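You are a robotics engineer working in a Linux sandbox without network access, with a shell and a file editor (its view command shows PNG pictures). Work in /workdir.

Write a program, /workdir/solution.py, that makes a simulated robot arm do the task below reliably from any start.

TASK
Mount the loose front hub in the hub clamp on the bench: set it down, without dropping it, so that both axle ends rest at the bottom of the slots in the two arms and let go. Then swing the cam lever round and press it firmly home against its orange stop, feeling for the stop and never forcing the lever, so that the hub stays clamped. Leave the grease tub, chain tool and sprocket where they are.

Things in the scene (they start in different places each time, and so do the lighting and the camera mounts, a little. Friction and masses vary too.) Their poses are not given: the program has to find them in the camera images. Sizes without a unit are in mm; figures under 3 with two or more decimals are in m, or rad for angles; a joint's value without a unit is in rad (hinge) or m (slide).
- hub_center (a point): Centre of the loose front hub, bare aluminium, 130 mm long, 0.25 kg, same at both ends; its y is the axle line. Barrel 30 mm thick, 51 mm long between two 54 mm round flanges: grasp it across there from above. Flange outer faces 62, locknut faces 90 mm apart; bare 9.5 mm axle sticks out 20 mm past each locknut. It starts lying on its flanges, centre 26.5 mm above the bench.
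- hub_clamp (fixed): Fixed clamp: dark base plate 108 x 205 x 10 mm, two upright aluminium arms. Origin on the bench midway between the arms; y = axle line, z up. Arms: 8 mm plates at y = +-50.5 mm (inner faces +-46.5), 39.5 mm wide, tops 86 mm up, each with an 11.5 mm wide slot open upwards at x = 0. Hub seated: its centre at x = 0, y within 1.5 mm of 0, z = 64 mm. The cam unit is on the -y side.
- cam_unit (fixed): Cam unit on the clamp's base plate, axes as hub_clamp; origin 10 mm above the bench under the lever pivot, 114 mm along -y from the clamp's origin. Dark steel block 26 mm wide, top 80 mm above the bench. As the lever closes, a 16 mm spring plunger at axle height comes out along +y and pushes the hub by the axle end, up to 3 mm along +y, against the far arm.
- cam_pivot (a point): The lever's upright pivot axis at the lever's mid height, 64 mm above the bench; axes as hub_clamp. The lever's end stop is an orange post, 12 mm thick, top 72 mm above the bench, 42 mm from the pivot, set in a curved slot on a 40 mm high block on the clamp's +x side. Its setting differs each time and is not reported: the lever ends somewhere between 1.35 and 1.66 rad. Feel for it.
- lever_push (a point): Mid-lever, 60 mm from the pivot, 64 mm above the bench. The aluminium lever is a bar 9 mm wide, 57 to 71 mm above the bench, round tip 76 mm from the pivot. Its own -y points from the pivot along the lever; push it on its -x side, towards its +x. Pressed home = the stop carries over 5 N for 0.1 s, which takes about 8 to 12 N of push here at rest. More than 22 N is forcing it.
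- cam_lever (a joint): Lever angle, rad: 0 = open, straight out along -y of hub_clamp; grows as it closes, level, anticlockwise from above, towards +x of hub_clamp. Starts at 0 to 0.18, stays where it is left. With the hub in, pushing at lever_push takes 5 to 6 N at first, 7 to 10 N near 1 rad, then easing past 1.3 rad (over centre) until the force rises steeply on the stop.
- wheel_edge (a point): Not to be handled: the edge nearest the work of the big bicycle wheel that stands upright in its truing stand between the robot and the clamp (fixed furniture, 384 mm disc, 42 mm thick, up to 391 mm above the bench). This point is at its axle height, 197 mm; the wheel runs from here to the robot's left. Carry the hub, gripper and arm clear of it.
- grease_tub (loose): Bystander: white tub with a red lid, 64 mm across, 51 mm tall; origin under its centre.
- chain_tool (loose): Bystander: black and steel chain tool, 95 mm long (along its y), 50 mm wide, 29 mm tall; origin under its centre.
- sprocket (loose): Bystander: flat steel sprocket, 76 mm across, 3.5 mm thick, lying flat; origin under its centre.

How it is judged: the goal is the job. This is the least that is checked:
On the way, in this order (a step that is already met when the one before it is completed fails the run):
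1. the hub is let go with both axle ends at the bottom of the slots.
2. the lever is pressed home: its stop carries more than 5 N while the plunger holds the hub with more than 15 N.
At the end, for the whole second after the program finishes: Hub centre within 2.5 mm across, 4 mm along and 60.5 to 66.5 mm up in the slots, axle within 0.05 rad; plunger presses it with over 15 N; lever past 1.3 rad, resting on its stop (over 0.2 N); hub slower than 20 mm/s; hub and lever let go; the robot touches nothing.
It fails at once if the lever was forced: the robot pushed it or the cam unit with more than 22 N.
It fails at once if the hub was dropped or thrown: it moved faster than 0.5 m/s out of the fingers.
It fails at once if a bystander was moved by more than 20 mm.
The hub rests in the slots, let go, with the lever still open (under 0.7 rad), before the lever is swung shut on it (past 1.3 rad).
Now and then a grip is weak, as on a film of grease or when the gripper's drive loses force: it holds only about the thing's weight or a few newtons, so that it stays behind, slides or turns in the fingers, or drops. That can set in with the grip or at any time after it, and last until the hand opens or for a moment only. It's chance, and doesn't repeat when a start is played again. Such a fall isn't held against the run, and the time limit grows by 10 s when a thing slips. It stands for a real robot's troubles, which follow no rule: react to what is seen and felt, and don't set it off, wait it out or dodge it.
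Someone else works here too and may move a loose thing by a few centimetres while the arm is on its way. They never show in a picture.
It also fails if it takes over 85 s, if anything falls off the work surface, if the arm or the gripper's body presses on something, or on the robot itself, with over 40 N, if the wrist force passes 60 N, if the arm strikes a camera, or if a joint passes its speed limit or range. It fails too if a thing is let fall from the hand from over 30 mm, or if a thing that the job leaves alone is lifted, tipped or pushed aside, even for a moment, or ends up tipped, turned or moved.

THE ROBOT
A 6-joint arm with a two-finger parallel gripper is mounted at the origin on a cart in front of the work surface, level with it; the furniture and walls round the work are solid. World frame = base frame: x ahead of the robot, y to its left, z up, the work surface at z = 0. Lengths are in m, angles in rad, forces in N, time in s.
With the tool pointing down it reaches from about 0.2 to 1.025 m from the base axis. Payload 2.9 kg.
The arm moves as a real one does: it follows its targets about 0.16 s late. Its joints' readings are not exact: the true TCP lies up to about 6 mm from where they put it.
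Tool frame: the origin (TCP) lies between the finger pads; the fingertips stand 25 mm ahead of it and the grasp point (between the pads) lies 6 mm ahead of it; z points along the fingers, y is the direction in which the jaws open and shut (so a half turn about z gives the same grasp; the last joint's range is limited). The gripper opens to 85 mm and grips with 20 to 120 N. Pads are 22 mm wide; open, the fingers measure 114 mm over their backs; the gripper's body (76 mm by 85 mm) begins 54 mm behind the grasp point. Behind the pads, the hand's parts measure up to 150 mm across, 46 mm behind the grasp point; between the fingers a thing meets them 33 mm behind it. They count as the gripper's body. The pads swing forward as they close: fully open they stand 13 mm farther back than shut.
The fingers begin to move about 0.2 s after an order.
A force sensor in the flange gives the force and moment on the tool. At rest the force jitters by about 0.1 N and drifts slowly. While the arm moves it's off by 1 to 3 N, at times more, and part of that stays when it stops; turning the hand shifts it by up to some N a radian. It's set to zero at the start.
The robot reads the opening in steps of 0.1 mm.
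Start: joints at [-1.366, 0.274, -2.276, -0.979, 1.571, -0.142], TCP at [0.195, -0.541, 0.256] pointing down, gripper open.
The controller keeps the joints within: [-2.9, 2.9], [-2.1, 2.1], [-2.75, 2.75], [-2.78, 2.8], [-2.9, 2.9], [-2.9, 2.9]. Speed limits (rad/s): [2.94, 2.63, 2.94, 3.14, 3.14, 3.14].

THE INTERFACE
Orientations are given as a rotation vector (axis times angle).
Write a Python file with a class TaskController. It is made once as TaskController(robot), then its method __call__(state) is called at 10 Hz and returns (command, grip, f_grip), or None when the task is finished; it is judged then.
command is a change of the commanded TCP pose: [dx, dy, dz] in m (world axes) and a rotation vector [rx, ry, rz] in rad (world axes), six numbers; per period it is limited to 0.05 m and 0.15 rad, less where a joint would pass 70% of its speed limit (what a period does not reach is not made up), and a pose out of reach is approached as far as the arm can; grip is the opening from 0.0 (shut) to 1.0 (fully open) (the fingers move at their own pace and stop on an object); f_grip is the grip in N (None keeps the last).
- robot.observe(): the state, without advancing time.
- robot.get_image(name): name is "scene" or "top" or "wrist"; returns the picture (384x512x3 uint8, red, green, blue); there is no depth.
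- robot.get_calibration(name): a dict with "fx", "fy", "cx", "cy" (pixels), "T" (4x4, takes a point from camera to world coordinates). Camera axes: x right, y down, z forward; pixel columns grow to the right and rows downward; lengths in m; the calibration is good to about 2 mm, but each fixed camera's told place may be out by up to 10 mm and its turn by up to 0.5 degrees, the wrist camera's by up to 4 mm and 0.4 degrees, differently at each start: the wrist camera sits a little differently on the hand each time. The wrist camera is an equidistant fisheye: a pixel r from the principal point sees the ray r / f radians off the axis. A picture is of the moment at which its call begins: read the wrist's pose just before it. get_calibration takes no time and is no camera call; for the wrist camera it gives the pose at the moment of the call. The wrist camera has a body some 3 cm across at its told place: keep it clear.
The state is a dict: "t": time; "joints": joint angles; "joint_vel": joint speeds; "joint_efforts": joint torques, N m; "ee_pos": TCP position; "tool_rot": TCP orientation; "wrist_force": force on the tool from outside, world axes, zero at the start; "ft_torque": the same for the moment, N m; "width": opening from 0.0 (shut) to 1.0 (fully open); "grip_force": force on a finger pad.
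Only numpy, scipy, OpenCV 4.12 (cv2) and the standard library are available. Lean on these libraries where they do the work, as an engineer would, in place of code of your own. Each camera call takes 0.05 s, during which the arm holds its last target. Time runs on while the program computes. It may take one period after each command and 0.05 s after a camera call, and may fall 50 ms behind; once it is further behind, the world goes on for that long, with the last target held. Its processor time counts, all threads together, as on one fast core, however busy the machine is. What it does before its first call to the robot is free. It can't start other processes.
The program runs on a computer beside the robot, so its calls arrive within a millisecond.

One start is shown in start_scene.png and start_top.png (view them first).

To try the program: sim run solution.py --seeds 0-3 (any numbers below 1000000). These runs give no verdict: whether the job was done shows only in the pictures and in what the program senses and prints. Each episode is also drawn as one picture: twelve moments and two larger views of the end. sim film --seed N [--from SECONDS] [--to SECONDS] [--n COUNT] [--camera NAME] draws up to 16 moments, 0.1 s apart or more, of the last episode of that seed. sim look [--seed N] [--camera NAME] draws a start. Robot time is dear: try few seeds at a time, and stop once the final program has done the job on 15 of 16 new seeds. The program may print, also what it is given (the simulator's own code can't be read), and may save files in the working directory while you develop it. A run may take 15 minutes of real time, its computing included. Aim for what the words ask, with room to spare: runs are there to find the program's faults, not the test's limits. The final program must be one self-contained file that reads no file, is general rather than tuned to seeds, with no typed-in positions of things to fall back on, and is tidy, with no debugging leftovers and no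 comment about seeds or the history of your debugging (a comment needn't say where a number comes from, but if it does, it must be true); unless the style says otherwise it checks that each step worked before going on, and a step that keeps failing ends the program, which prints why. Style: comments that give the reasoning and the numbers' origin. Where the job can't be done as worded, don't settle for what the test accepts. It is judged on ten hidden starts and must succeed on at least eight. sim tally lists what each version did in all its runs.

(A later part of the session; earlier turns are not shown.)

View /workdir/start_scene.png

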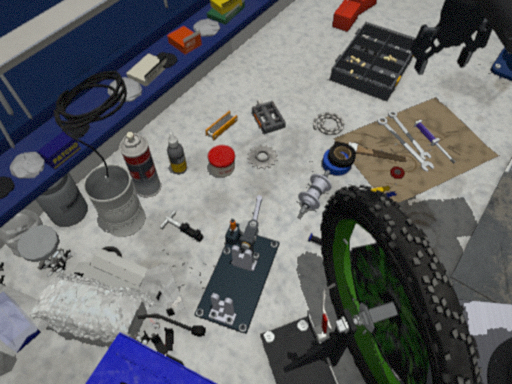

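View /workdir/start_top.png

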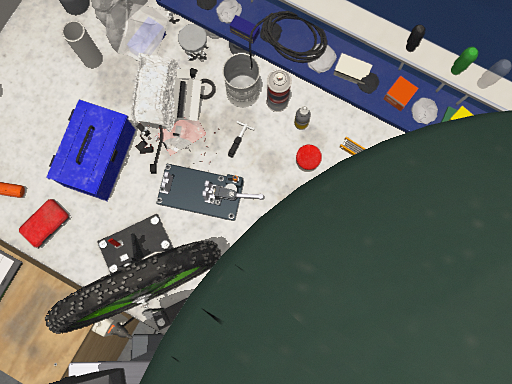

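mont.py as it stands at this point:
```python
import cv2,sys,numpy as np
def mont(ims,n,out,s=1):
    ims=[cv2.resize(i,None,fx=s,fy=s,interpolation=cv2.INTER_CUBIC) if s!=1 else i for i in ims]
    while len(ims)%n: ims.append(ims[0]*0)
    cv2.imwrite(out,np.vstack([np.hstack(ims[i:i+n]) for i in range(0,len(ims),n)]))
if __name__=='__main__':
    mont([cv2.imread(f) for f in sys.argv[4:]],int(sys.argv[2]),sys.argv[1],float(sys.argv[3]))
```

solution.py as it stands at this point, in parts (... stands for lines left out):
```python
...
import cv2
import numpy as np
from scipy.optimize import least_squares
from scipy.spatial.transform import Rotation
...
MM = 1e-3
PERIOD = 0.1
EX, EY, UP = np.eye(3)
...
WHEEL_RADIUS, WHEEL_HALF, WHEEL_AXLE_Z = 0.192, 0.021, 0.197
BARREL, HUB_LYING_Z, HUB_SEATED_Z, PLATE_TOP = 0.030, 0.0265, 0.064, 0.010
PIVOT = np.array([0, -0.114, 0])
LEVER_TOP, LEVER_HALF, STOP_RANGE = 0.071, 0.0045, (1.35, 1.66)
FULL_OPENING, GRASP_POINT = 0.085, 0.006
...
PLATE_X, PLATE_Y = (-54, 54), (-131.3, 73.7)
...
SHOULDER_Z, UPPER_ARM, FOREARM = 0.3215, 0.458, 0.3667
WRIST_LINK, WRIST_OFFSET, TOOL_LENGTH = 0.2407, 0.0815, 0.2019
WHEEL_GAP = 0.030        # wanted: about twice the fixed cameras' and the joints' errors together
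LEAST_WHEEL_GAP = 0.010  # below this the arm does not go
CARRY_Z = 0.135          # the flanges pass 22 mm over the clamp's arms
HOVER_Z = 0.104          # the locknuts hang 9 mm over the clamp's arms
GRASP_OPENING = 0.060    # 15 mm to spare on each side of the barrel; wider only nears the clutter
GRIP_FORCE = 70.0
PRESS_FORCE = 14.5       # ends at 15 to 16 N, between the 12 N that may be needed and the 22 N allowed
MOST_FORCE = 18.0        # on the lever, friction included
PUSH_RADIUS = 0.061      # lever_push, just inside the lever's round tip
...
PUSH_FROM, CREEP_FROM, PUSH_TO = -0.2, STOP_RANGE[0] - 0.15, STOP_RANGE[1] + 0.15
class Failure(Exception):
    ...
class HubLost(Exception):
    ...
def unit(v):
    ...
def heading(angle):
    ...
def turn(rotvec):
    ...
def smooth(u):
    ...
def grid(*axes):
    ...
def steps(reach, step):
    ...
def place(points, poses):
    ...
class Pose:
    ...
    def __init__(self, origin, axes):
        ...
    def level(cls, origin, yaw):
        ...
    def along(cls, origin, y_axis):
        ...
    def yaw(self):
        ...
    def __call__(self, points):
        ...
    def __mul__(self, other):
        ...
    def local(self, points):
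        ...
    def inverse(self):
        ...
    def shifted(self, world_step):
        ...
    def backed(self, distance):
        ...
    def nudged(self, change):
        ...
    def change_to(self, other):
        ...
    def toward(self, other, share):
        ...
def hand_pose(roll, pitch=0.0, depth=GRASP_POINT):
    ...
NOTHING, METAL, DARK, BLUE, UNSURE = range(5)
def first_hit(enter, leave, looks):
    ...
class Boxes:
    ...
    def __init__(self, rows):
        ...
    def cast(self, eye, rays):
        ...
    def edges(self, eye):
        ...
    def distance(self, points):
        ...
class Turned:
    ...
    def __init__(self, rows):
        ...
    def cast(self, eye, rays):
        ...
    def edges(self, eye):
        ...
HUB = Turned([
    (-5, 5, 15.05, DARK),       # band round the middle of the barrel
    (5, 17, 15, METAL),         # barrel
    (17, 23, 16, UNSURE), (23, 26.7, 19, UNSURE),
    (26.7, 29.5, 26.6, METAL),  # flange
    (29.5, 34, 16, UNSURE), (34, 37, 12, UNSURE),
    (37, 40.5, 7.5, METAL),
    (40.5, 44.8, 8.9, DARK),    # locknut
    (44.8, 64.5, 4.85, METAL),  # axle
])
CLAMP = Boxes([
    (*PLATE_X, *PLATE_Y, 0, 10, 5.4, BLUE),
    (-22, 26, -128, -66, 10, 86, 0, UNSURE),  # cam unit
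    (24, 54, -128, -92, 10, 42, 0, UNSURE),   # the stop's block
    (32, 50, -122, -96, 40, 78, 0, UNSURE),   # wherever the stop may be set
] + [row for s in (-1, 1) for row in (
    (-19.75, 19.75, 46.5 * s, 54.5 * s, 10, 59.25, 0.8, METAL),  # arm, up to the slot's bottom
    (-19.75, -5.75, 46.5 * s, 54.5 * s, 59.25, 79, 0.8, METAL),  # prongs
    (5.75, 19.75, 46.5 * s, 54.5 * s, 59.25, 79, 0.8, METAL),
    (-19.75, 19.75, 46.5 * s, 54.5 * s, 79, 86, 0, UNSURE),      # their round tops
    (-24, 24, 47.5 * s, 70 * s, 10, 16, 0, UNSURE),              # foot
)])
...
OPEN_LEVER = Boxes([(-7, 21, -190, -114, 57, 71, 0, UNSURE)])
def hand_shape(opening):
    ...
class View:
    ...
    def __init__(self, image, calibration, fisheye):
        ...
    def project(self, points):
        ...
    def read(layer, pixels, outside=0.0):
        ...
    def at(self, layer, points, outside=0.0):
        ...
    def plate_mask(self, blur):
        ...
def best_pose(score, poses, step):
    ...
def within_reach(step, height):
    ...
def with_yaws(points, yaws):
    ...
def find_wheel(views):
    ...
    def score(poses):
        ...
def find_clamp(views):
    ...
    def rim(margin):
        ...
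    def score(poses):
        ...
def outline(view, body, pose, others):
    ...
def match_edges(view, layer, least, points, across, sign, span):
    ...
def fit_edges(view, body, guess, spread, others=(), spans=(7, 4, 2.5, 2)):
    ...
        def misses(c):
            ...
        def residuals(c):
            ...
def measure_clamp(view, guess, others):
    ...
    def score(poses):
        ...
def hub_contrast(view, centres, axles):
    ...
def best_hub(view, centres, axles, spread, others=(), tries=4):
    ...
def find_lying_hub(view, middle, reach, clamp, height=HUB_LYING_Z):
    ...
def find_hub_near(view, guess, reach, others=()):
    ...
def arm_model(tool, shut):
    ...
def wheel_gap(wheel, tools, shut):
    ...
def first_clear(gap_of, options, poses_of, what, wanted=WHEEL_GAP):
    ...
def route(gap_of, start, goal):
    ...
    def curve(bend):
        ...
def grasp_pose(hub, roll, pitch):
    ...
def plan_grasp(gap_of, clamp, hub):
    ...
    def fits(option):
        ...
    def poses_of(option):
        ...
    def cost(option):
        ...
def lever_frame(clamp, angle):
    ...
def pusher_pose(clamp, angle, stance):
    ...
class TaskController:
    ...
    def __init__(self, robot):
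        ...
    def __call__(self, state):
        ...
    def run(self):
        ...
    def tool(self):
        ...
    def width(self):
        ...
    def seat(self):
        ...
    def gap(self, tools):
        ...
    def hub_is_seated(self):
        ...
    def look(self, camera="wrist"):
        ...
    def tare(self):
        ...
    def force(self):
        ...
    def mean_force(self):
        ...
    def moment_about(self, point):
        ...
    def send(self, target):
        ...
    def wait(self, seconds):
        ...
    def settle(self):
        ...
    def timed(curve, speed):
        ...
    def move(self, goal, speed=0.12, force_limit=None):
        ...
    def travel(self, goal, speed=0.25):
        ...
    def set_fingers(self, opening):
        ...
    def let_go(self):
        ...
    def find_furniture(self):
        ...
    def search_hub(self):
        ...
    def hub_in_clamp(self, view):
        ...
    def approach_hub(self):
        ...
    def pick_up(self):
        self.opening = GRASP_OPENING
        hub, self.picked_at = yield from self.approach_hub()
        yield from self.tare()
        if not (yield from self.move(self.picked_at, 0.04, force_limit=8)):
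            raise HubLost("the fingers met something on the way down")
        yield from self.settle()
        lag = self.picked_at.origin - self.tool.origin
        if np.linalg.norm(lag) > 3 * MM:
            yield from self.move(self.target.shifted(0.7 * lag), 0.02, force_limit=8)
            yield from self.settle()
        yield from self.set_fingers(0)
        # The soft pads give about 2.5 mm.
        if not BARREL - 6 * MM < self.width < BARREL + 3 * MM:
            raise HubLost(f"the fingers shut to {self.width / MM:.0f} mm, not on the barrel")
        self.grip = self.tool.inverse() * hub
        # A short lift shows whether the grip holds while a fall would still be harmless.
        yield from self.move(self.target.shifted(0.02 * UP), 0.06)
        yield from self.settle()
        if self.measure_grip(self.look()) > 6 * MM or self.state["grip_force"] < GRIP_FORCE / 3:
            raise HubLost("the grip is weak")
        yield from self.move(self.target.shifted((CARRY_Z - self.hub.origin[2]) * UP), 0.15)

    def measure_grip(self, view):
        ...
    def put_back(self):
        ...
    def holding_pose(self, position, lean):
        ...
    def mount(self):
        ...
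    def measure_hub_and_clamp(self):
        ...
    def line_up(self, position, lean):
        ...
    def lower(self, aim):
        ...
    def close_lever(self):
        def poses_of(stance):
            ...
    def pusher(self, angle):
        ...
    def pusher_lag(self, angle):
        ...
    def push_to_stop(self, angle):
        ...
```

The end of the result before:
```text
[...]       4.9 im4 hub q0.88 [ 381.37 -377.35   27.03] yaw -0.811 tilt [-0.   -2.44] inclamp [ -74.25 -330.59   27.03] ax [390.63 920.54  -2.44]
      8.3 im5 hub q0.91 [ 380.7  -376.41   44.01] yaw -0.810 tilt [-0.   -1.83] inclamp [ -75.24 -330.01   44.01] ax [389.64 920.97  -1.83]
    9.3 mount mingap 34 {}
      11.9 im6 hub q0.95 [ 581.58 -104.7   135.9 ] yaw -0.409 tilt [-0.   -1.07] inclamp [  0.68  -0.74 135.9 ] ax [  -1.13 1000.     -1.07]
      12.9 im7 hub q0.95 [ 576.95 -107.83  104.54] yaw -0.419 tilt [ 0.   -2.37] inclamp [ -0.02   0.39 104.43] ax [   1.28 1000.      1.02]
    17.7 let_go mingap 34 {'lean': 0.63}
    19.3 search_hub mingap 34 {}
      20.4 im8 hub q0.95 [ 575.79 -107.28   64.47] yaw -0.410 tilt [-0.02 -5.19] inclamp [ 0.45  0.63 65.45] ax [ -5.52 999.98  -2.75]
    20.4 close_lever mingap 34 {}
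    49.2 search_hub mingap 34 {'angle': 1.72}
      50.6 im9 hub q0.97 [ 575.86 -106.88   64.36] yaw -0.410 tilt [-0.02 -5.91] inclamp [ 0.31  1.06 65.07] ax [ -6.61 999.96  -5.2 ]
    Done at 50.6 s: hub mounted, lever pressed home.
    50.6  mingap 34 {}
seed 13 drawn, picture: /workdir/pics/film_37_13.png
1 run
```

```bash
cd /workdir; cat > injD.py <<'E'

_hs=TaskController.hub_is_seated;_n=[0]
def hs(s):
    _n[0]+=1
    return _n[0]>1 and _hs(s)
TaskController.hub_is_seated=hs
E
cat solution.py devtail.py injD.py > devD.py; sim run devD.py --seeds 14 | grep -v ' im[0-9]* clamp'|cut -c1-170; python3 lv.py d/f_270925.pkl d/f_274670.pkl d/f_295888.pkl d/f_271347.pkl
```

```bash
cd /workdir; sed -n '1,62p;548,700p' solution.py; awk 'length>120' solution.py
```

View /workdir/b.png

```text
seed 14: ran (67.35 s, 1.25 s of it while the program computed)
  peaks (forces smoothed over 0.04 s; joint_speed as a share of its limit): {'wrist_N': 25.18, 'joint_speed': 0.46}
  printed:
    /workdir/d/f_271347.pkl
    0.0 find_furniture mingap 227 {}
    0.4 search_hub mingap 227 {}
      2.4 im2 hub q0.88 [ 408.48 -376.24   25.56] yaw -0.486 tilt [ 0.01 -1.88] inclamp [-111.89 -285.85   25.56] ax [272.72 962.09  -1.88]
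    2.4 pick_up mingap 48 {}
      4.3 im3 hub q0.89 [ 408.4  -375.42   25.99] yaw -0.488 tilt [0.   0.06] inclamp [-112.14 -285.06   25.99] ax [274.44 961.6    0.06]
      5.2 im4 hub q0.90 [ 408.29 -375.35   25.95] yaw -0.488 tilt [0.   4.99] inclamp [-112.26 -285.01   25.95] ax [274.19 961.66   4.99]
      8.7 im5 hub q0.86 [ 408.02 -375.47   45.47] yaw -0.489 tilt [-0.   -0.95] inclamp [-112.5  -285.19   45.47] ax [275.53 961.29  -0.95]
    9.5 mount mingap 30 {}
      12.0 im6 hub q0.97 [ 577.8  -120.88  135.96] yaw -0.211 tilt [-0.    1.61] inclamp [  0.48  -0.8  135.96] ax [   0.9  1000.      1.61]
      13.2 im7 hub q0.93 [ 576.49 -131.68  102.53] yaw -0.238 tilt [-0.   -0.24] inclamp [  0.09  -0.26 104.4 ] ax [  -1.27 1000.      0.18]
    19.5 let_go mingap 30 {'lean': 0.6}
    21.3 search_hub mingap 30 {}
      22.4 im8 hub q0.92 [ 576.91 -131.91   62.94] yaw -0.236 tilt [0.  0.8] inclamp [ 1.47 -0.24 65.42] ax [  -2.33 1000.      1.  ]
    22.4 pick_up mingap 30 {}
      23.8 im9 hub q0.92 [ 577.35 -131.89   62.76] yaw -0.237 tilt [0.38 6.86] inclamp [ 1.9  -0.13 65.24] ax [ -1.23 999.97   7.06]
      24.9 im10 hub q0.94 [ 577.2  -131.94   62.87] yaw -0.236 tilt [0.01 5.85] inclamp [ 1.76 -0.21 65.35] ax [ -2.44 999.98   6.06]
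      29.0 im11 hub q0.94 [ 575.06 -131.6    80.03] yaw -0.239 tilt [-0.04 16.11] inclamp [-0.4  -0.38 82.51] ax [  0.83 999.87  16.31]
    29.6 mount mingap 30 {}
      30.4 im12 hub q0.95 [ 575.57 -132.78  133.96] yaw -0.239 tilt [ 0.   -1.03] inclamp [  0.35  -1.42 136.44] ax [   0.36 1000.     -0.83]
      31.5 im13 hub q0.93 [ 576.27 -131.69  102.36] yaw -0.238 tilt [ 0.   -2.21] inclamp [ -0.01  -0.36 104.27] ax [  -0.26 1000.     -2.14]
    37.8 let_go mingap 30 {'lean': 0.6}
    39.5 search_hub mingap 30 {}
      40.6 im14 hub q0.92 [ 576.43 -132.58   62.94] yaw -0.239 tilt [-0.    0.22] inclamp [ 1.25 -1.02 65.61] ax [   1.42 1000.     -0.48]
    40.6 close_lever mingap 30 {}
    64.6 search_hub mingap 30 {'angle': 1.55}
      65.9 im15 hub q0.94 [ 576.82 -130.53   63.03] yaw -0.239 tilt [ 0.   -1.51] inclamp [ 1.07  1.02 65.56] ax [   1.54 1000.     -1.29]
    Done at 65.9 s: hub mounted, lever pressed home.
    65.9  mingap 30 {}
seed 14 drawn, picture: /workdir/pics/film_38_14.png
1 run
d/f_270925.pkl held [-1.  15.2 -0.3 15.3] a 1.67 max before [ 2.  13.   7.6 13.2] left [array([0.1, 0.4, 0.3])] seatF 12.0
d/f_274670.pkl held [ 0.  15.7 -0.2 15.7] a 1.73 max before [ 1.9 10.6  5.3 10.7] left [array([-0. ,  0.6, -0.7])] seatF 10.6
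d/f_295888.pkl held [ 0.9 15.7  0.1 15.7] a 1.72 max before [ 2.7 11.2  7.4 11.3] left [array([0.6, 0.5, 0. ])] seatF 6.7
d/f_271347.pkl held [-0.4 15.6 -0.7 15.6] a 1.55 max before [ 1.2 12.2  5.4 12.2] left [array([-0. , -0.1, -0.2])] seatF 13.1
270925.pkl lever maxF 15.5 z 77.2..84.6 end 82.5 grasp lag [-0.   0.3 -0.5] lower lateral 14.4
274670.pkl lever maxF 15.9 z 77.1..84.3 end 82.1 grasp lag [-0.   0.3 -0.5] lower lateral 2.0
Traceback (most recent call last):
  File "/workdir/lv.py", line 22, in <module>
    print(fn[-10:],'lever maxF %.1f'%max(np.linalg.norm(l['F']) for l in LL),'z %.1f..%.1f end %.1f'%(z.min(),z.max(),z[-1]),'grasp lag',((g['cmd']-g['ee_pos'])*1e3).round(1),'lower lateral %.1f'%max(np.linalg.norm(l['F'][:2]) for l in lo))
                                                                                                                                                                                                    ~~~^^^^^^^^^^^^^^^^^^^^^^^^^^^^^^^^^^^^^^^^
ValueError: max() iterable argument is empty
```

```text
"""Mount the loose hub in the hub clamp, then press the cam lever home.

1. The fixed cameras give the wheel's pose and, roughly, the clamp's.
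2. The wrist camera finds the hub, which is grasped across its barrel.
3. Above the slots, hub and clamp are measured in one wrist picture, so that the errors of the
   camera's mount and of the joint readings cancel. The hub is lowered by feel and let go.
4. The shut fingers sweep the lever round and feel for its stop.

The arm has a 0.24 m link at right angles to the tool. With the tool upright over the clamp that
link would lie inside the wheel, so the hand leans away from the robot, which lifts the link over
the tyre. Poses and routes are chosen with a model of the arm against the wheel as seen.

Units are m, rad, N and s, except in the tables of shapes, which are in mm.
"""
import cv2
import numpy as np
from scipy.optimize import least_squares
from scipy.spatial.transform import Rotation

cv2.setNumThreads(1)

MM = 1e-3
PERIOD = 0.1
EX, EY, UP = np.eye(3)

# From the task's description.
WHEEL_RADIUS, WHEEL_HALF, WHEEL_AXLE_Z = 0.192, 0.021, 0.197
BARREL, HUB_LYING_Z, HUB_SEATED_Z, PLATE_TOP = 0.030, 0.0265, 0.064, 0.010
PIVOT = np.array([0, -0.114, 0])
LEVER_TOP, LEVER_HALF, STOP_RANGE = 0.071, 0.0045, (1.35, 1.66)
FULL_OPENING, GRASP_POINT = 0.085, 0.006

# The plate's sides in the clamp's frame: size from the task, position measured in wrist pictures.
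PLATE_X, PLATE_Y = (-54, 54), (-131.3, 73.7)

# The arm's lengths, fitted to the robot's own joint and TCP readings.
SHOULDER_Z, UPPER_ARM, FOREARM = 0.3215, 0.458, 0.3667
WRIST_LINK, WRIST_OFFSET, TOOL_LENGTH = 0.2407, 0.0815, 0.2019

WHEEL_GAP = 0.030        # wanted: about twice the fixed cameras' and the joints' errors together
LEAST_WHEEL_GAP = 0.010  # below this the arm does not go
CARRY_Z = 0.135          # the flanges pass 22 mm over the clamp's arms
HOVER_Z = 0.104          # the locknuts hang 9 mm over the clamp's arms
GRASP_OPENING = 0.060    # 15 mm to spare on each side of the barrel; wider only nears the clutter
GRIP_FORCE = 70.0
PRESS_FORCE = 14.5       # ends at 15 to 16 N, between the 12 N that may be needed and the 22 N allowed
MOST_FORCE = 18.0        # on the lever, friction included
PUSH_RADIUS = 0.061      # lever_push, just inside the lever's round tip

# The pusher's angles allow for 9 mm (0.15 rad) of error in its place against the lever, and for
# 3 mm of clearance at the start.
PUSH_FROM, CREEP_FROM, PUSH_TO = -0.2, STOP_RANGE[0] - 0.15, STOP_RANGE[1] + 0.15


class Failure(Exception):
    """A step has failed for good; the text says why."""


class HubLost(Exception):
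    """The hub is not held as it should be and must be picked up again."""



# ------------------------------------------------------------------------------------ planning

def arm_model(tool, shut):
    """Spheres (centres, radii) that cover hand, camera, wrist and forearm, and the last joint's angle.

    The radii were read off the fixed cameras' pictures. A hand that is not `shut` is wider and
    may hold the hub.
    """
    x, y, z = tool.axes.T
    wrist = tool.origin - TOOL_LENGTH * z
    azimuth = np.arctan2(wrist[1], wrist[0]) - np.arcsin(WRIST_OFFSET / np.hypot(*wrist[:2]))
    out, left = heading(azimuth), heading(azimuth + np.pi / 2)
    link = unit(np.cross(z, left))
    knee = wrist - WRIST_LINK * link
    far, high = knee @ out, knee[2] - SHOULDER_Z
    span = np.hypot(far, high)
    cosine = (UPPER_ARM ** 2 + span ** 2 - FOREARM ** 2) / (2 * UPPER_ARM * span)
    rise = np.arctan2(high, far) + np.arccos(np.clip(cosine, -1, 1))
    elbow = SHOULDER_Z * UP + UPPER_ARM * (np.cos(rise) * out + np.sin(rise) * UP)
    links = np.array([0, 0.04, -0.05] if shut else [0, 0.055, -0.04])
    load = np.array([0 if shut else 0.06, 0, GRASP_POINT])
    starts, ends, radii = zip(
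        (wrist, knee, 0.043),
        (knee + 0.005 * left, knee - 0.11 * left, 0.053),
        (knee - WRIST_OFFSET * left, elbow, 0.055),
        (wrist - 0.05 * z, tool([0, 0, -0.07]), 0.043),
        (tool(links), tool(links * [1, -1, 1]), 0.025),
        (tool([0.074, 0.009, -0.118]), tool([0, 0, -0.118]), 0.02),  # camera
        (tool(load), tool(load * [-1, 1, 1]), 0.02))
    return np.linspace(starts, ends, 10), np.array(radii), np.arctan2(-link @ y, link @ x)


def wheel_gap(wheel, tools, shut):
    """The least distance between arm and wheel over the tool poses; -1 near the last joint's limit."""
    least = np.inf
    for tool in tools:
        centres, radii, last_joint = arm_model(tool, shut)
        if abs(last_joint) > 2.75:
            return -1.0
        q = wheel.local(centres)
        radial, sideways = np.hypot(q[..., 0], q[..., 2]) - WHEEL_RADIUS, abs(q[..., 1]) - WHEEL_HALF
        least = min(least, (np.hypot(np.maximum(radial, 0), np.maximum(sideways, 0)) - radii).min())
    return least


def first_clear(gap_of, options, poses_of, what, wanted=WHEEL_GAP):
    """The first option whose tool poses keep the wanted gap to the wheel, or else the clearest."""
    best, best_gap = None, LEAST_WHEEL_GAP
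    for option in options:
        gap = gap_of(poses_of(option))
        if gap >= wanted:
            return option
        if gap > best_gap:
            best, best_gap = option, gap
    if best is None:
        raise Failure(f"no way to {what} that is clear of the wheel and the clamp")
    return best


def route(gap_of, start, goal):
    """A curve of tool poses (a function on 0..1), bent away from the wheel no more than needed."""
    middle = start.toward(goal, 0.5)
    outward = unit(middle.origin * [1, 1, 0])

    def curve(bend):
        out, up, lean = bend
        via = Pose(middle.origin + out * outward + up * UP, turn(lean * np.cross(UP, outward)) @ middle.axes)
        return lambda u: start.toward(via, u).toward(via.toward(goal, u), u)

    bends = sorted(grid([0, 0.06, 0.12, 0.2], [0, 0.06, 0.12, 0.25], [0, 0.3, 0.6]), key=lambda b: b @ [1, 1.5, 0.15])
    wanted = max(min(WHEEL_GAP, gap_of([start, goal])) - 3 * MM, LEAST_WHEEL_GAP)
    return first_clear(gap_of, map(curve, bends), lambda c: map(c, np.linspace(0, 1, 13)), "travel", wanted)


def grasp_pose(hub, roll, pitch):
    """The barrel a little ahead of the grasp point, more so when leaning: the tips clear the bench."""
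    return hub * hand_pose(roll, pitch, GRASP_POINT + 2 * MM + min(np.hypot(roll, pitch) * 0.015, 5 * MM))


def plan_grasp(gap_of, clamp, hub):
    """The least lean that clears wheel, bench and clamp: (hub with -y to the camera, roll, pitch).

    Roll about the axle costs nothing later. Pitch stays in the grip and brings the pads nearer
    to the flanges, so it is kept to 0.26 rad.
    """
    half = GRASP_OPENING / MM / 2
    corners = MM * np.vstack([grid([-11, 11], [-half - 7, -half, half, half + 7], [18, 0, -15]),  # pads
                              grid([-20, 0, 20], [-72, -50, 50, 72], [-40]),                      # links
                              grid([-38, 0, 38], [-42, 0, 42], [-48])])                           # body
    bench = min(hub.origin[2] - HUB_LYING_Z, 4 * MM)

    def fits(option):
        points = grasp_pose(*option)(corners)
        near = clamp.local(points)
        return min(points[:, 2].min() - bench, CLAMP.distance(near).min(), OPEN_LEVER.distance(near).min()) > 3 * MM

    def poses_of(option):
        tool = grasp_pose(*option)
        return [tool, tool.backed(0.04), tool.backed(0.09), tool.shifted(0.05 * UP), tool.shifted(0.1 * UP)]

    def cost(option):
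        """Of the two ends, the one that needs less turning on the way to the clamp is cheaper."""
        end, roll, pitch = option
        return abs(roll) + 1.5 * abs(pitch) - 0.5 * end.axes[:, 1] @ clamp.axes[:, 1]

    options = [(Pose.along(hub.origin, sign * hub.axes[:, 1]), roll, pitch)
               for sign, roll, pitch in grid([-1, 1], steps(0.8, 0.1), steps(0.26, 0.065))]
    return first_clear(gap_of, filter(fits, sorted(options, key=cost)), poses_of, "grasp the hub")


def lever_frame(clamp, angle):
    """At the pivot, x along the lever and y the way it is pushed."""
    return clamp * Pose.level(PIVOT, angle - np.pi / 2)


def pusher_pose(clamp, angle, stance):
    """The tool pose at which the side of the shut fingers touches the lever at this angle.

    The hand turns with the lever and leans out along it. That keeps the contact upright: the
    pads' high friction would wedge them on a sloping one. Only early on, where the wheel is near and the lever
    light, may it lean ahead of the lever: `stance` is that lead, the early lean and the late lean.
    A twist about the fingers puts the contact on their outer edge, where the force is least.
    """
    lever = lever_frame(clamp, angle)
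    late = smooth((angle - 0.05) / 0.9)
    ahead, lean = stance[0] + late * (0.06 - stance[0]), stance[1] + late * (stance[2] - stance[1])
    # Leaning a little more towards the end keeps shoulder, elbow and wrist each moving one way:
    # a joint that reverses sticks, and the pads would then drag on the lever at the stop.
    lean += 0.3 * max(angle - 1.05, 0) ** 2
    axes = lever.axes @ turn(ahead * UP) @ hand_pose(lean).axes @ turn(-0.25 * UP)
    # The edge meets the lever's top 17 mm from the tip, so the tip is about level with its underside.
    return Pose(lever([PUSH_RADIUS, -LEVER_HALF, LEVER_TOP]) - axes @ [-0.011, -0.007, 0.008], axes)


# ---------------------------------------------------------------------------------- controller

class TaskController:
    """The steps are generators that yield one tool target per control period."""

    def __init__(self, robot):
        self.robot = robot
        self.state = self.target = None
        self.opening = FULL_OPENING
        self.wheel = self.clamp = self.hub = None
        self.grip = None          # the hub's pose in the tool frame while it is held
        self.picked_at = None     # the tool pose at which it was grasped
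        self.free_readings = []   # (tool axes, force) with the empty hand in free air
        self.zero = None          # what tare() found
        self.stance = None        # of the hand on the lever
        self.give = np.zeros(3)   # how far it has yielded there, in the lever's frame
        self.job = self.run()

            yield from self.move(Pose.level(np.zeros(3), -0.012 / np.hypot(*self.target.origin[:2])) * self.target, 0.025)
```

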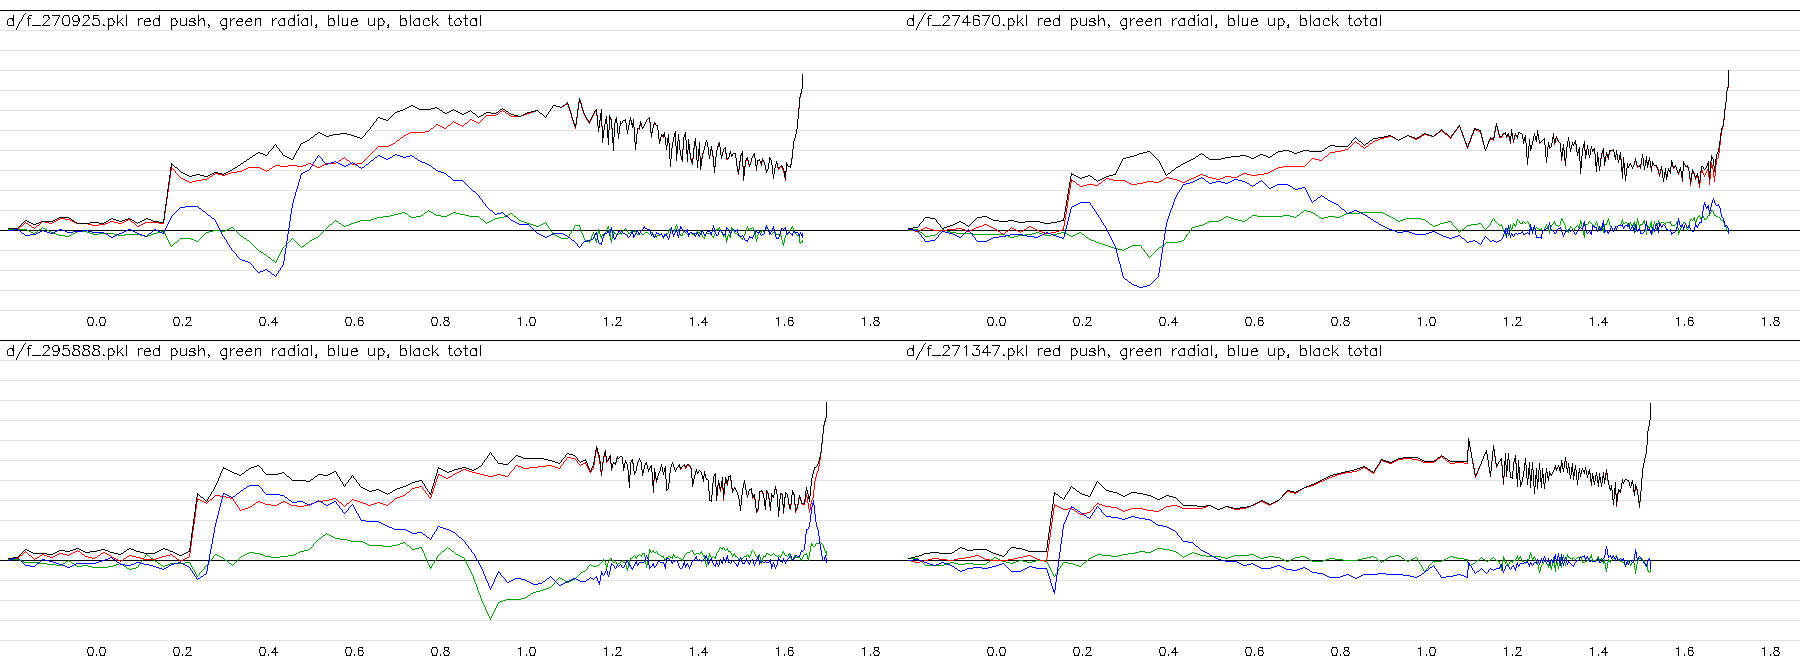

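```bash
cd /workdir; python3 - <<'E'
s=open('solution.py').read()
def rep(a,b):
    global s
    assert s.count(a)==1,a
    s=s.replace(a,b)
rep('''    pads' high friction would wedge them on a sloping one. Only early on, where the wheel is near and the lever
    light, may it lean ahead of the lever: `stance` is that lead, the early lean and the late lean.
    A twist about the fingers puts the contact on their outer edge, where the force is least.
''','''    pads' high friction would wedge them on a sloping one. Only early on, where the wheel is near
    and the lever light, may it lean ahead of the lever: `stance` is that lead, the early lean and
    the late lean. A twist about the fingers puts the contact on their outer edge, where the force
    is least.
''')
rep('''            yield from self.move(Pose.level(np.zeros(3), -0.012 / np.hypot(*self.target.origin[:2])) * self.target, 0.025)
''','''            base_turn = Pose.level(np.zeros(3), -0.012 / np.hypot(*self.target.origin[:2]))
            yield from self.move(base_turn * self.target, 0.025)
''')
rep('''"""The hub is not held as it should be and must be picked up again."""''','''"""The hub is not where, or not held as, it should be and must be picked up afresh."""''')
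rep("# The soft pads give about 2.5 mm.","# On the barrel the opening reads about 2.5 mm less than its thickness.")
open('solution.py','w').write(s)
E
sim run solution.py --seeds 100-107
```

```text
seed 100: ran (50.17 s, 0.97 s of it while the program computed)
  peaks (forces smoothed over 0.04 s; joint_speed as a share of its limit): {'wrist_N': 15.31, 'joint_speed': 0.47}
  printed:
    Done at 48.8 s: hub mounted, lever pressed home.
seed 101: ran (53.57 s, 0.87 s of it while the program computed)
  peaks (forces smoothed over 0.04 s; joint_speed as a share of its limit): {'wrist_N': 15.99, 'joint_speed': 0.48}
  printed:
    Done at 52.2 s: hub mounted, lever pressed home.
seed 102: ran (53.38 s, 0.78 s of it while the program computed)
  peaks (forces smoothed over 0.04 s; joint_speed as a share of its limit): {'wrist_N': 14.57, 'joint_speed': 0.47}; upsets: ['hub was moved 26 mm at 1.2 s']
  printed:
    Done at 52.0 s: hub mounted, lever pressed home.
seed 103: ran (50.3 s, 0.8 s of it while the program computed)
  peaks (forces smoothed over 0.04 s; joint_speed as a share of its limit): {'wrist_N': 15.08, 'joint_speed': 0.48}; upsets: ['hub was moved 18 mm at 1.3 s']
  printed:
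    Done at 48.9 s: hub mounted, lever pressed home.
seed 104: ran (50.65 s, 0.85 s of it while the program computed)
  peaks (forces smoothed over 0.04 s; joint_speed as a share of its limit): {'wrist_N': 15.83, 'joint_speed': 0.53}
  printed:
    Done at 49.2 s: hub mounted, lever pressed home.
seed 105: ran (50.83 s, 0.93 s of it while the program computed)
  peaks (forces smoothed over 0.04 s; joint_speed as a share of its limit): {'wrist_N': 15.0, 'joint_speed': 0.52}; upsets: ['hub was moved 29 mm at 1.5 s']
  printed:
    Done at 49.4 s: hub mounted, lever pressed home.
seed 106: ran (48.28 s, 0.68 s of it while the program computed)
  peaks (forces smoothed over 0.04 s; joint_speed as a share of its limit): {'wrist_N': 14.87, 'joint_speed': 0.45}
  printed:
    Done at 46.9 s: hub mounted, lever pressed home.
seed 107: ran (47.69 s, 0.69 s of it while the program computed)
  peaks (forces smoothed over 0.04 s; joint_speed as a share of its limit): {'wrist_N': 14.68, 'joint_speed': 0.45}
  printed:
    Done at 46.3 s: hub mounted, lever pressed home.
seed 100 drawn, picture: /workdir/pics/film_46_100.png
seed 101 drawn, picture: /workdir/pics/film_46_101.png
seed 102 drawn, picture: /workdir/pics/film_46_102.png
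seed 103 drawn, picture: /workdir/pics/film_46_103.png
seed 104 drawn, picture: /workdir/pics/film_46_104.png
seed 105 drawn, picture: /workdir/pics/film_46_105.png
seed 106 drawn, picture: /workdir/pics/film_46_106.png
seed 107 drawn, picture: /workdir/pics/film_46_107.png
8 run
```

```bash
cd /workdir; sim run solution.py --seeds 108-115 | grep -v printed; sim tally | tail -8; cat > ends.py <<'E'
import cv2,glob,numpy as np
from mont import mont
ims=[]
for s in range(100,116):
    im=cv2.imread(sorted(glob.glob('pics/film_*_%d.png'%s))[-1]);a=im[675:1045,170:450].copy();b=cv2.resize(im[745:1000,760:960],(290,370),interpolation=cv2.INTER_CUBIC)
    c=np.hstack([a,b[:,:220]]);cv2.putText(c,str(s),(200,20),0,.7,(0,255,255),2);ims.append(c)
mont(ims,4,'a.png')
E
python3 ends.py
```

View /workdir/a.png

```text
seed 108: ran (48.43 s, 0.73 s of it while the program computed)
  peaks (forces smoothed over 0.04 s; joint_speed as a share of its limit): {'wrist_N': 14.76, 'joint_speed': 0.47}; upsets: ['hub was moved 27 mm at 1.2 s']
    Done at 47.0 s: hub mounted, lever pressed home.
seed 109: ran (51.06 s, 0.86 s of it while the program computed)
  peaks (forces smoothed over 0.04 s; joint_speed as a share of its limit): {'wrist_N': 15.64, 'joint_speed': 0.51}
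    Done at 49.6 s: hub mounted, lever pressed home.
seed 110: ran (46.94 s, 0.84 s of it while the program computed)
  peaks (forces smoothed over 0.04 s; joint_speed as a share of its limit): {'wrist_N': 17.56, 'joint_speed': 0.46}
    Done at 45.5 s: hub mounted, lever pressed home.
seed 111: ran (47.58 s, 0.68 s of it while the program computed)
  peaks (forces smoothed over 0.04 s; joint_speed as a share of its limit): {'wrist_N': 15.39, 'joint_speed': 0.48}
    Done at 46.2 s: hub mounted, lever pressed home.
seed 112: ran (47.42 s, 0.92 s of it while the program computed)
  peaks (forces smoothed over 0.04 s; joint_speed as a share of its limit): {'wrist_N': 15.69, 'joint_speed': 0.47}
    Done at 46.0 s: hub mounted, lever pressed home.
seed 113: ran (48.03 s, 0.82 s of it while the program computed)
  peaks (forces smoothed over 0.04 s; joint_speed as a share of its limit): {'wrist_N': 15.92, 'joint_speed': 0.47}
    Done at 46.6 s: hub mounted, lever pressed home.
seed 114: ran (52.45 s, 0.65 s of it while the program computed)
  peaks (forces smoothed over 0.04 s; joint_speed as a share of its limit): {'wrist_N': 15.42, 'joint_speed': 0.45}
    Done at 51.0 s: hub mounted, lever pressed home.
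seed 115: ran (49.63 s, 0.72 s of it while the program computed)
  peaks (forces smoothed over 0.04 s; joint_speed as a share of its limit): {'wrist_N': 16.48, 'joint_speed': 0.45}
    Done at 48.2 s: hub mounted, lever pressed home.
seed 108 drawn, picture: /workdir/pics/film_54_108.png
seed 109 drawn, picture: /workdir/pics/film_54_109.png
seed 110 drawn, picture: /workdir/pics/film_54_110.png
seed 111 drawn, picture: /workdir/pics/film_54_111.png
seed 112 drawn, picture: /workdir/pics/film_54_112.png
seed 113 drawn, picture: /workdir/pics/film_54_113.png
seed 114 drawn, picture: /workdir/pics/film_54_114.png
seed 115 drawn, picture: /workdir/pics/film_54_115.png
8 run
version 7, dev.py: 4 runs, on seeds 1-4; peak wrist force 18 N, highest fall 0 mm, largest shift of a thing to be left alone 0 mm
version 8, dev.py: 4 runs, on seeds 3-6; peak wrist force 21 N, highest fall 0 mm, largest shift of a thing to be left alone 0 mm
version 9, dev.py: 8 runs, on seeds 3-10; peak wrist force 19 N, highest fall 0 mm, largest shift of a thing to be left alone 0 mm
version 10, devA.py: 1 runs, on seeds 11; peak wrist force 18 N, highest fall 0 mm, largest shift of a thing to be left alone 0 mm
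version 11, devB.py: 1 runs, on seeds 12; peak wrist force 16 N, highest fall 0 mm, largest shift of a thing to be left alone 0 mm
version 12, devC.py: 1 runs, on seeds 13; peak wrist force 16 N, highest fall 3 mm, largest shift of a thing to be left alone 0 mm
version 13, devD.py: 1 runs, on seeds 14; peak wrist force 25 N, highest fall 0 mm, largest shift of a thing to be left alone 0 mm
version 14, solution.py as it stands: 16 runs, on seeds 100-115; peak wrist force 18 N, highest fall 0 mm, largest shift of a thing to be left alone 0 mm
```

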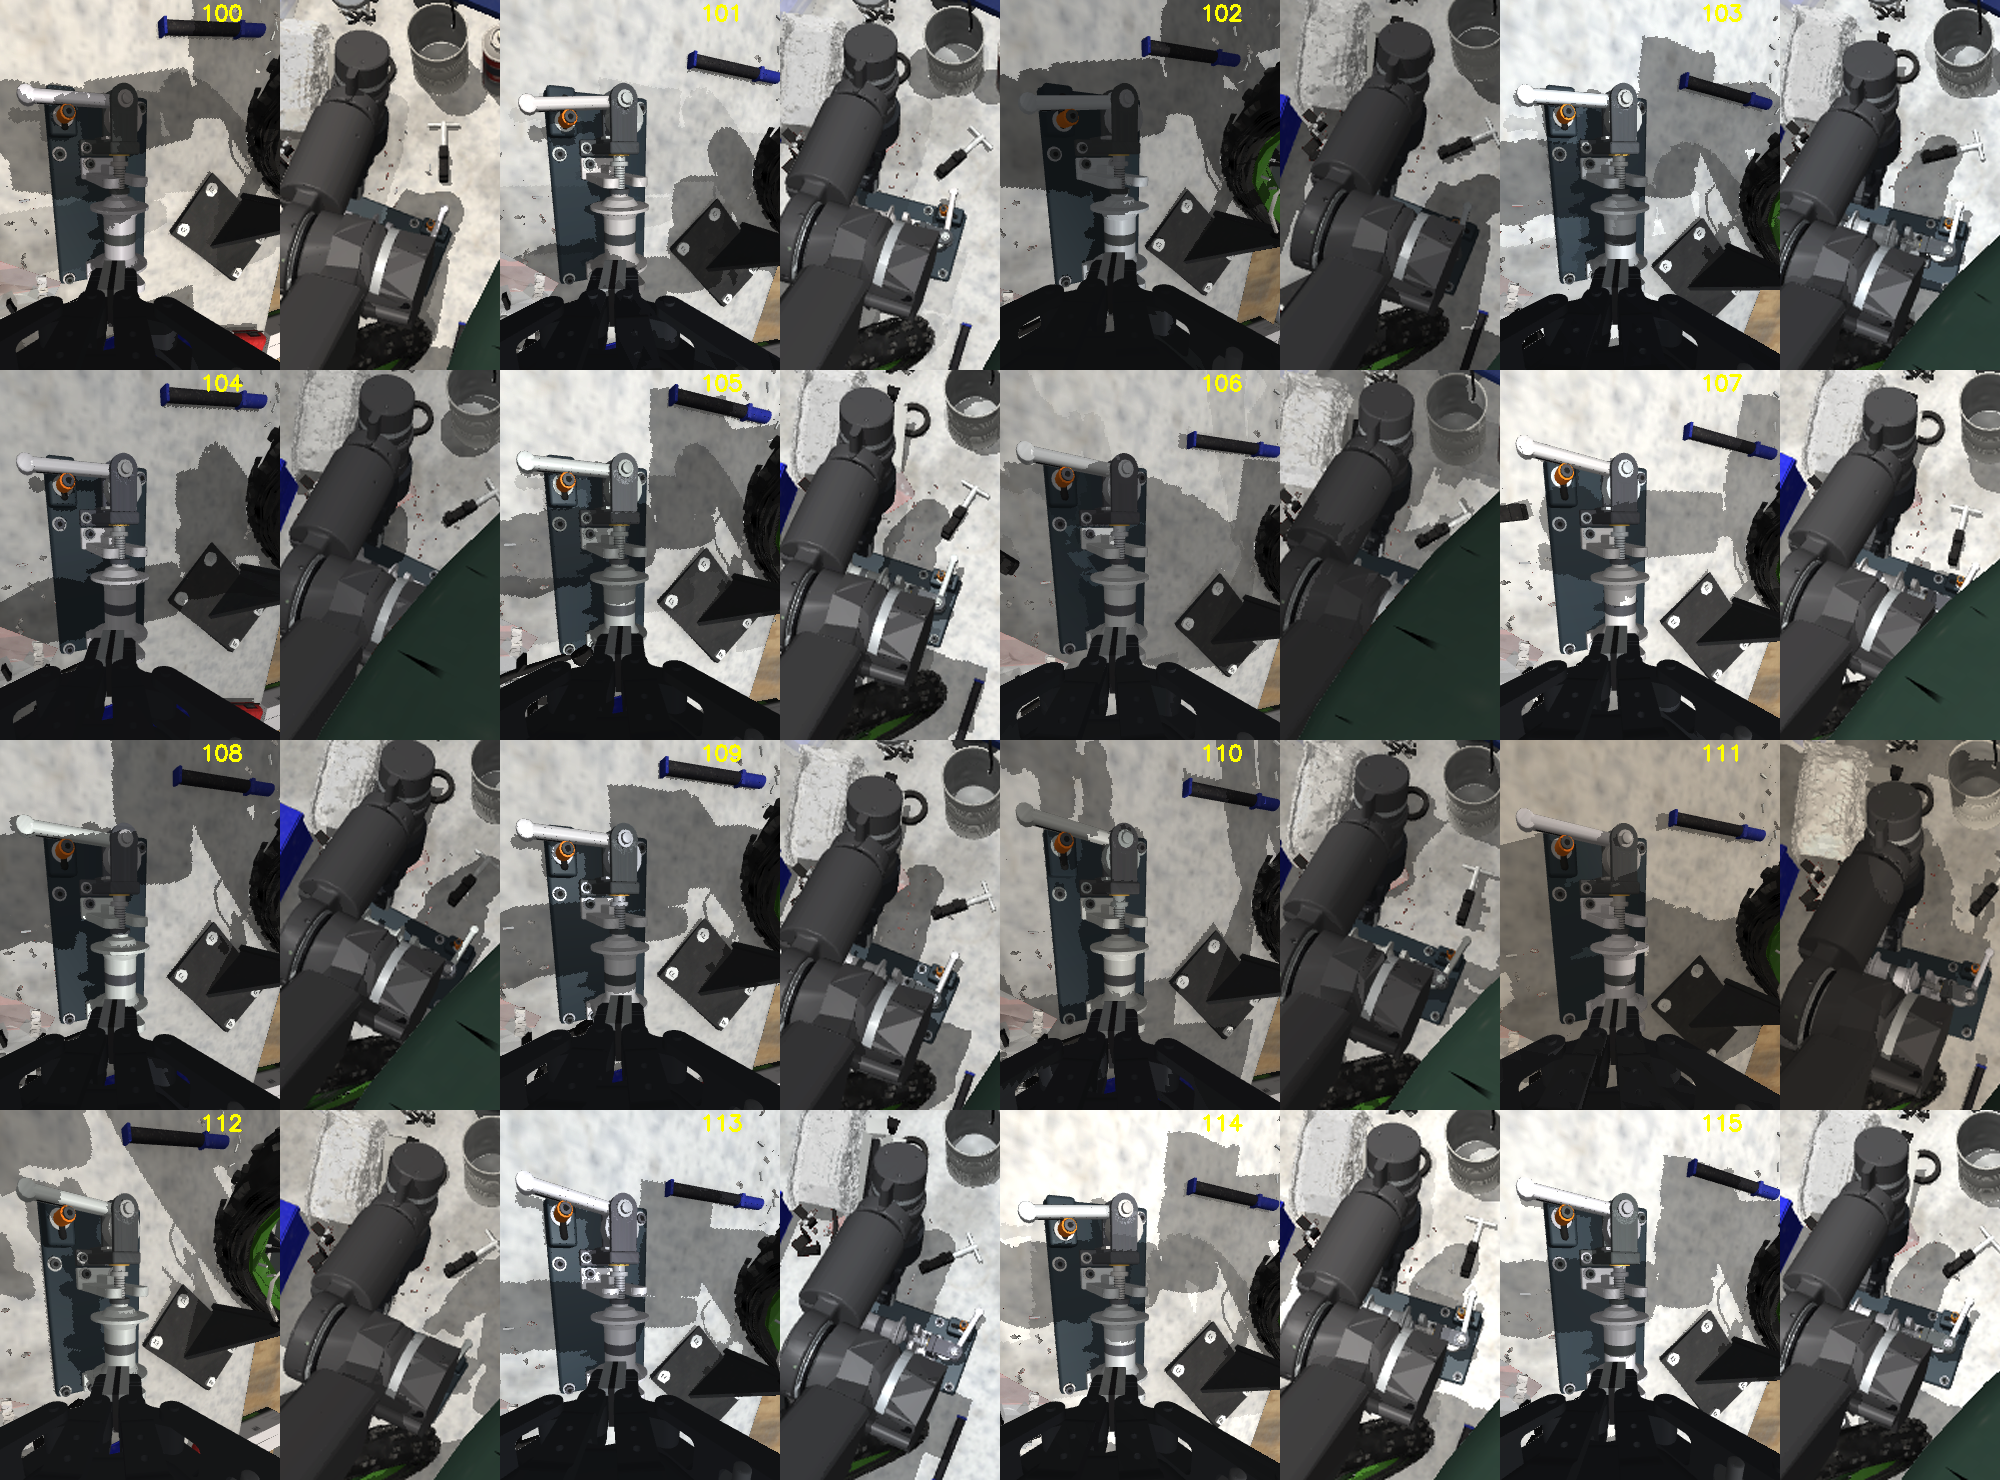

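```bash
cd /workdir; python3 - <<'E'
import cv2,glob
from mont import mont
mont([cv2.imread(sorted(glob.glob('pics/film_*_%d.png'%s))[-1])[735:885,175:335] for s in (101,105,107,113,114,115)],3,'a.png',4)
E
grep -n 'open(\|pickle\|seed' solution.py
```

View /workdir/a.png

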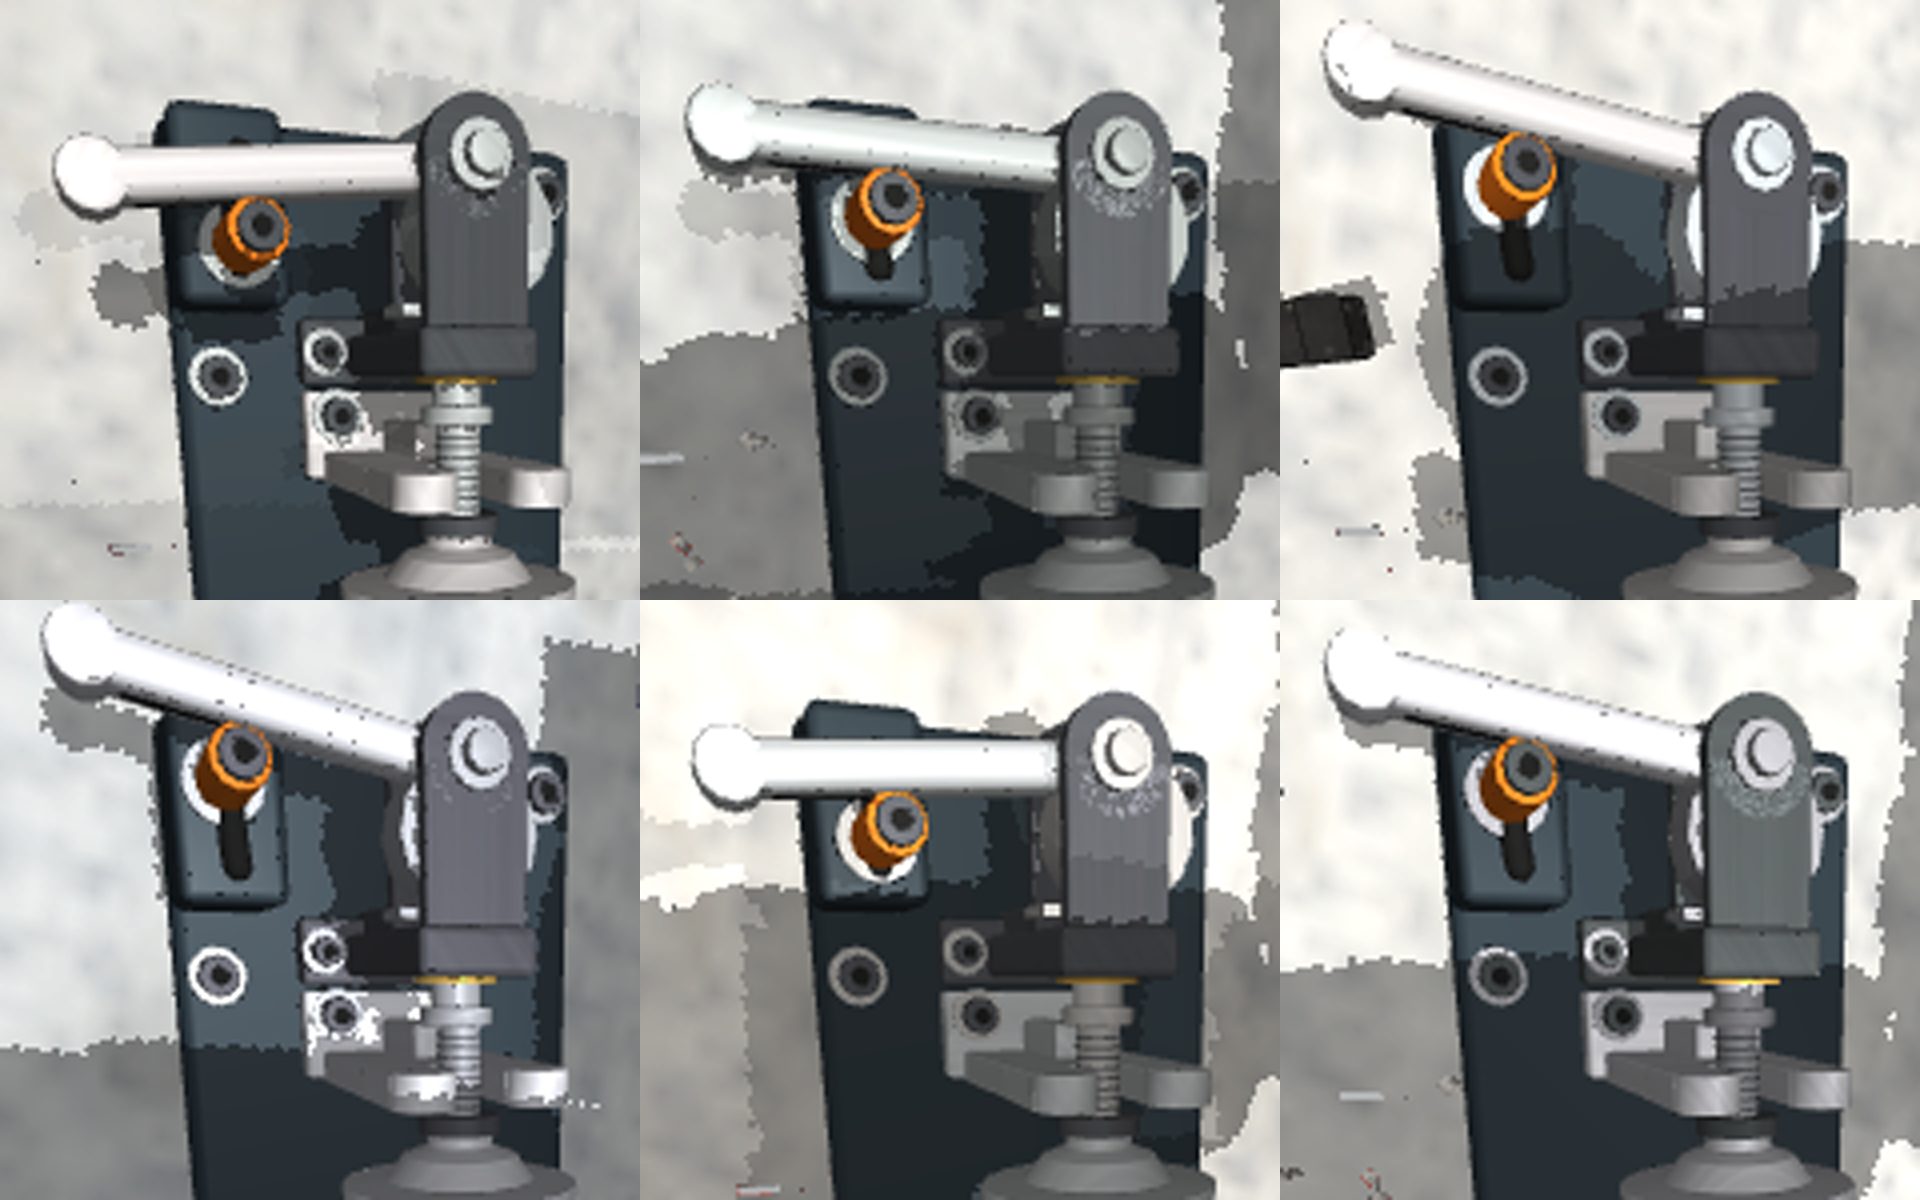

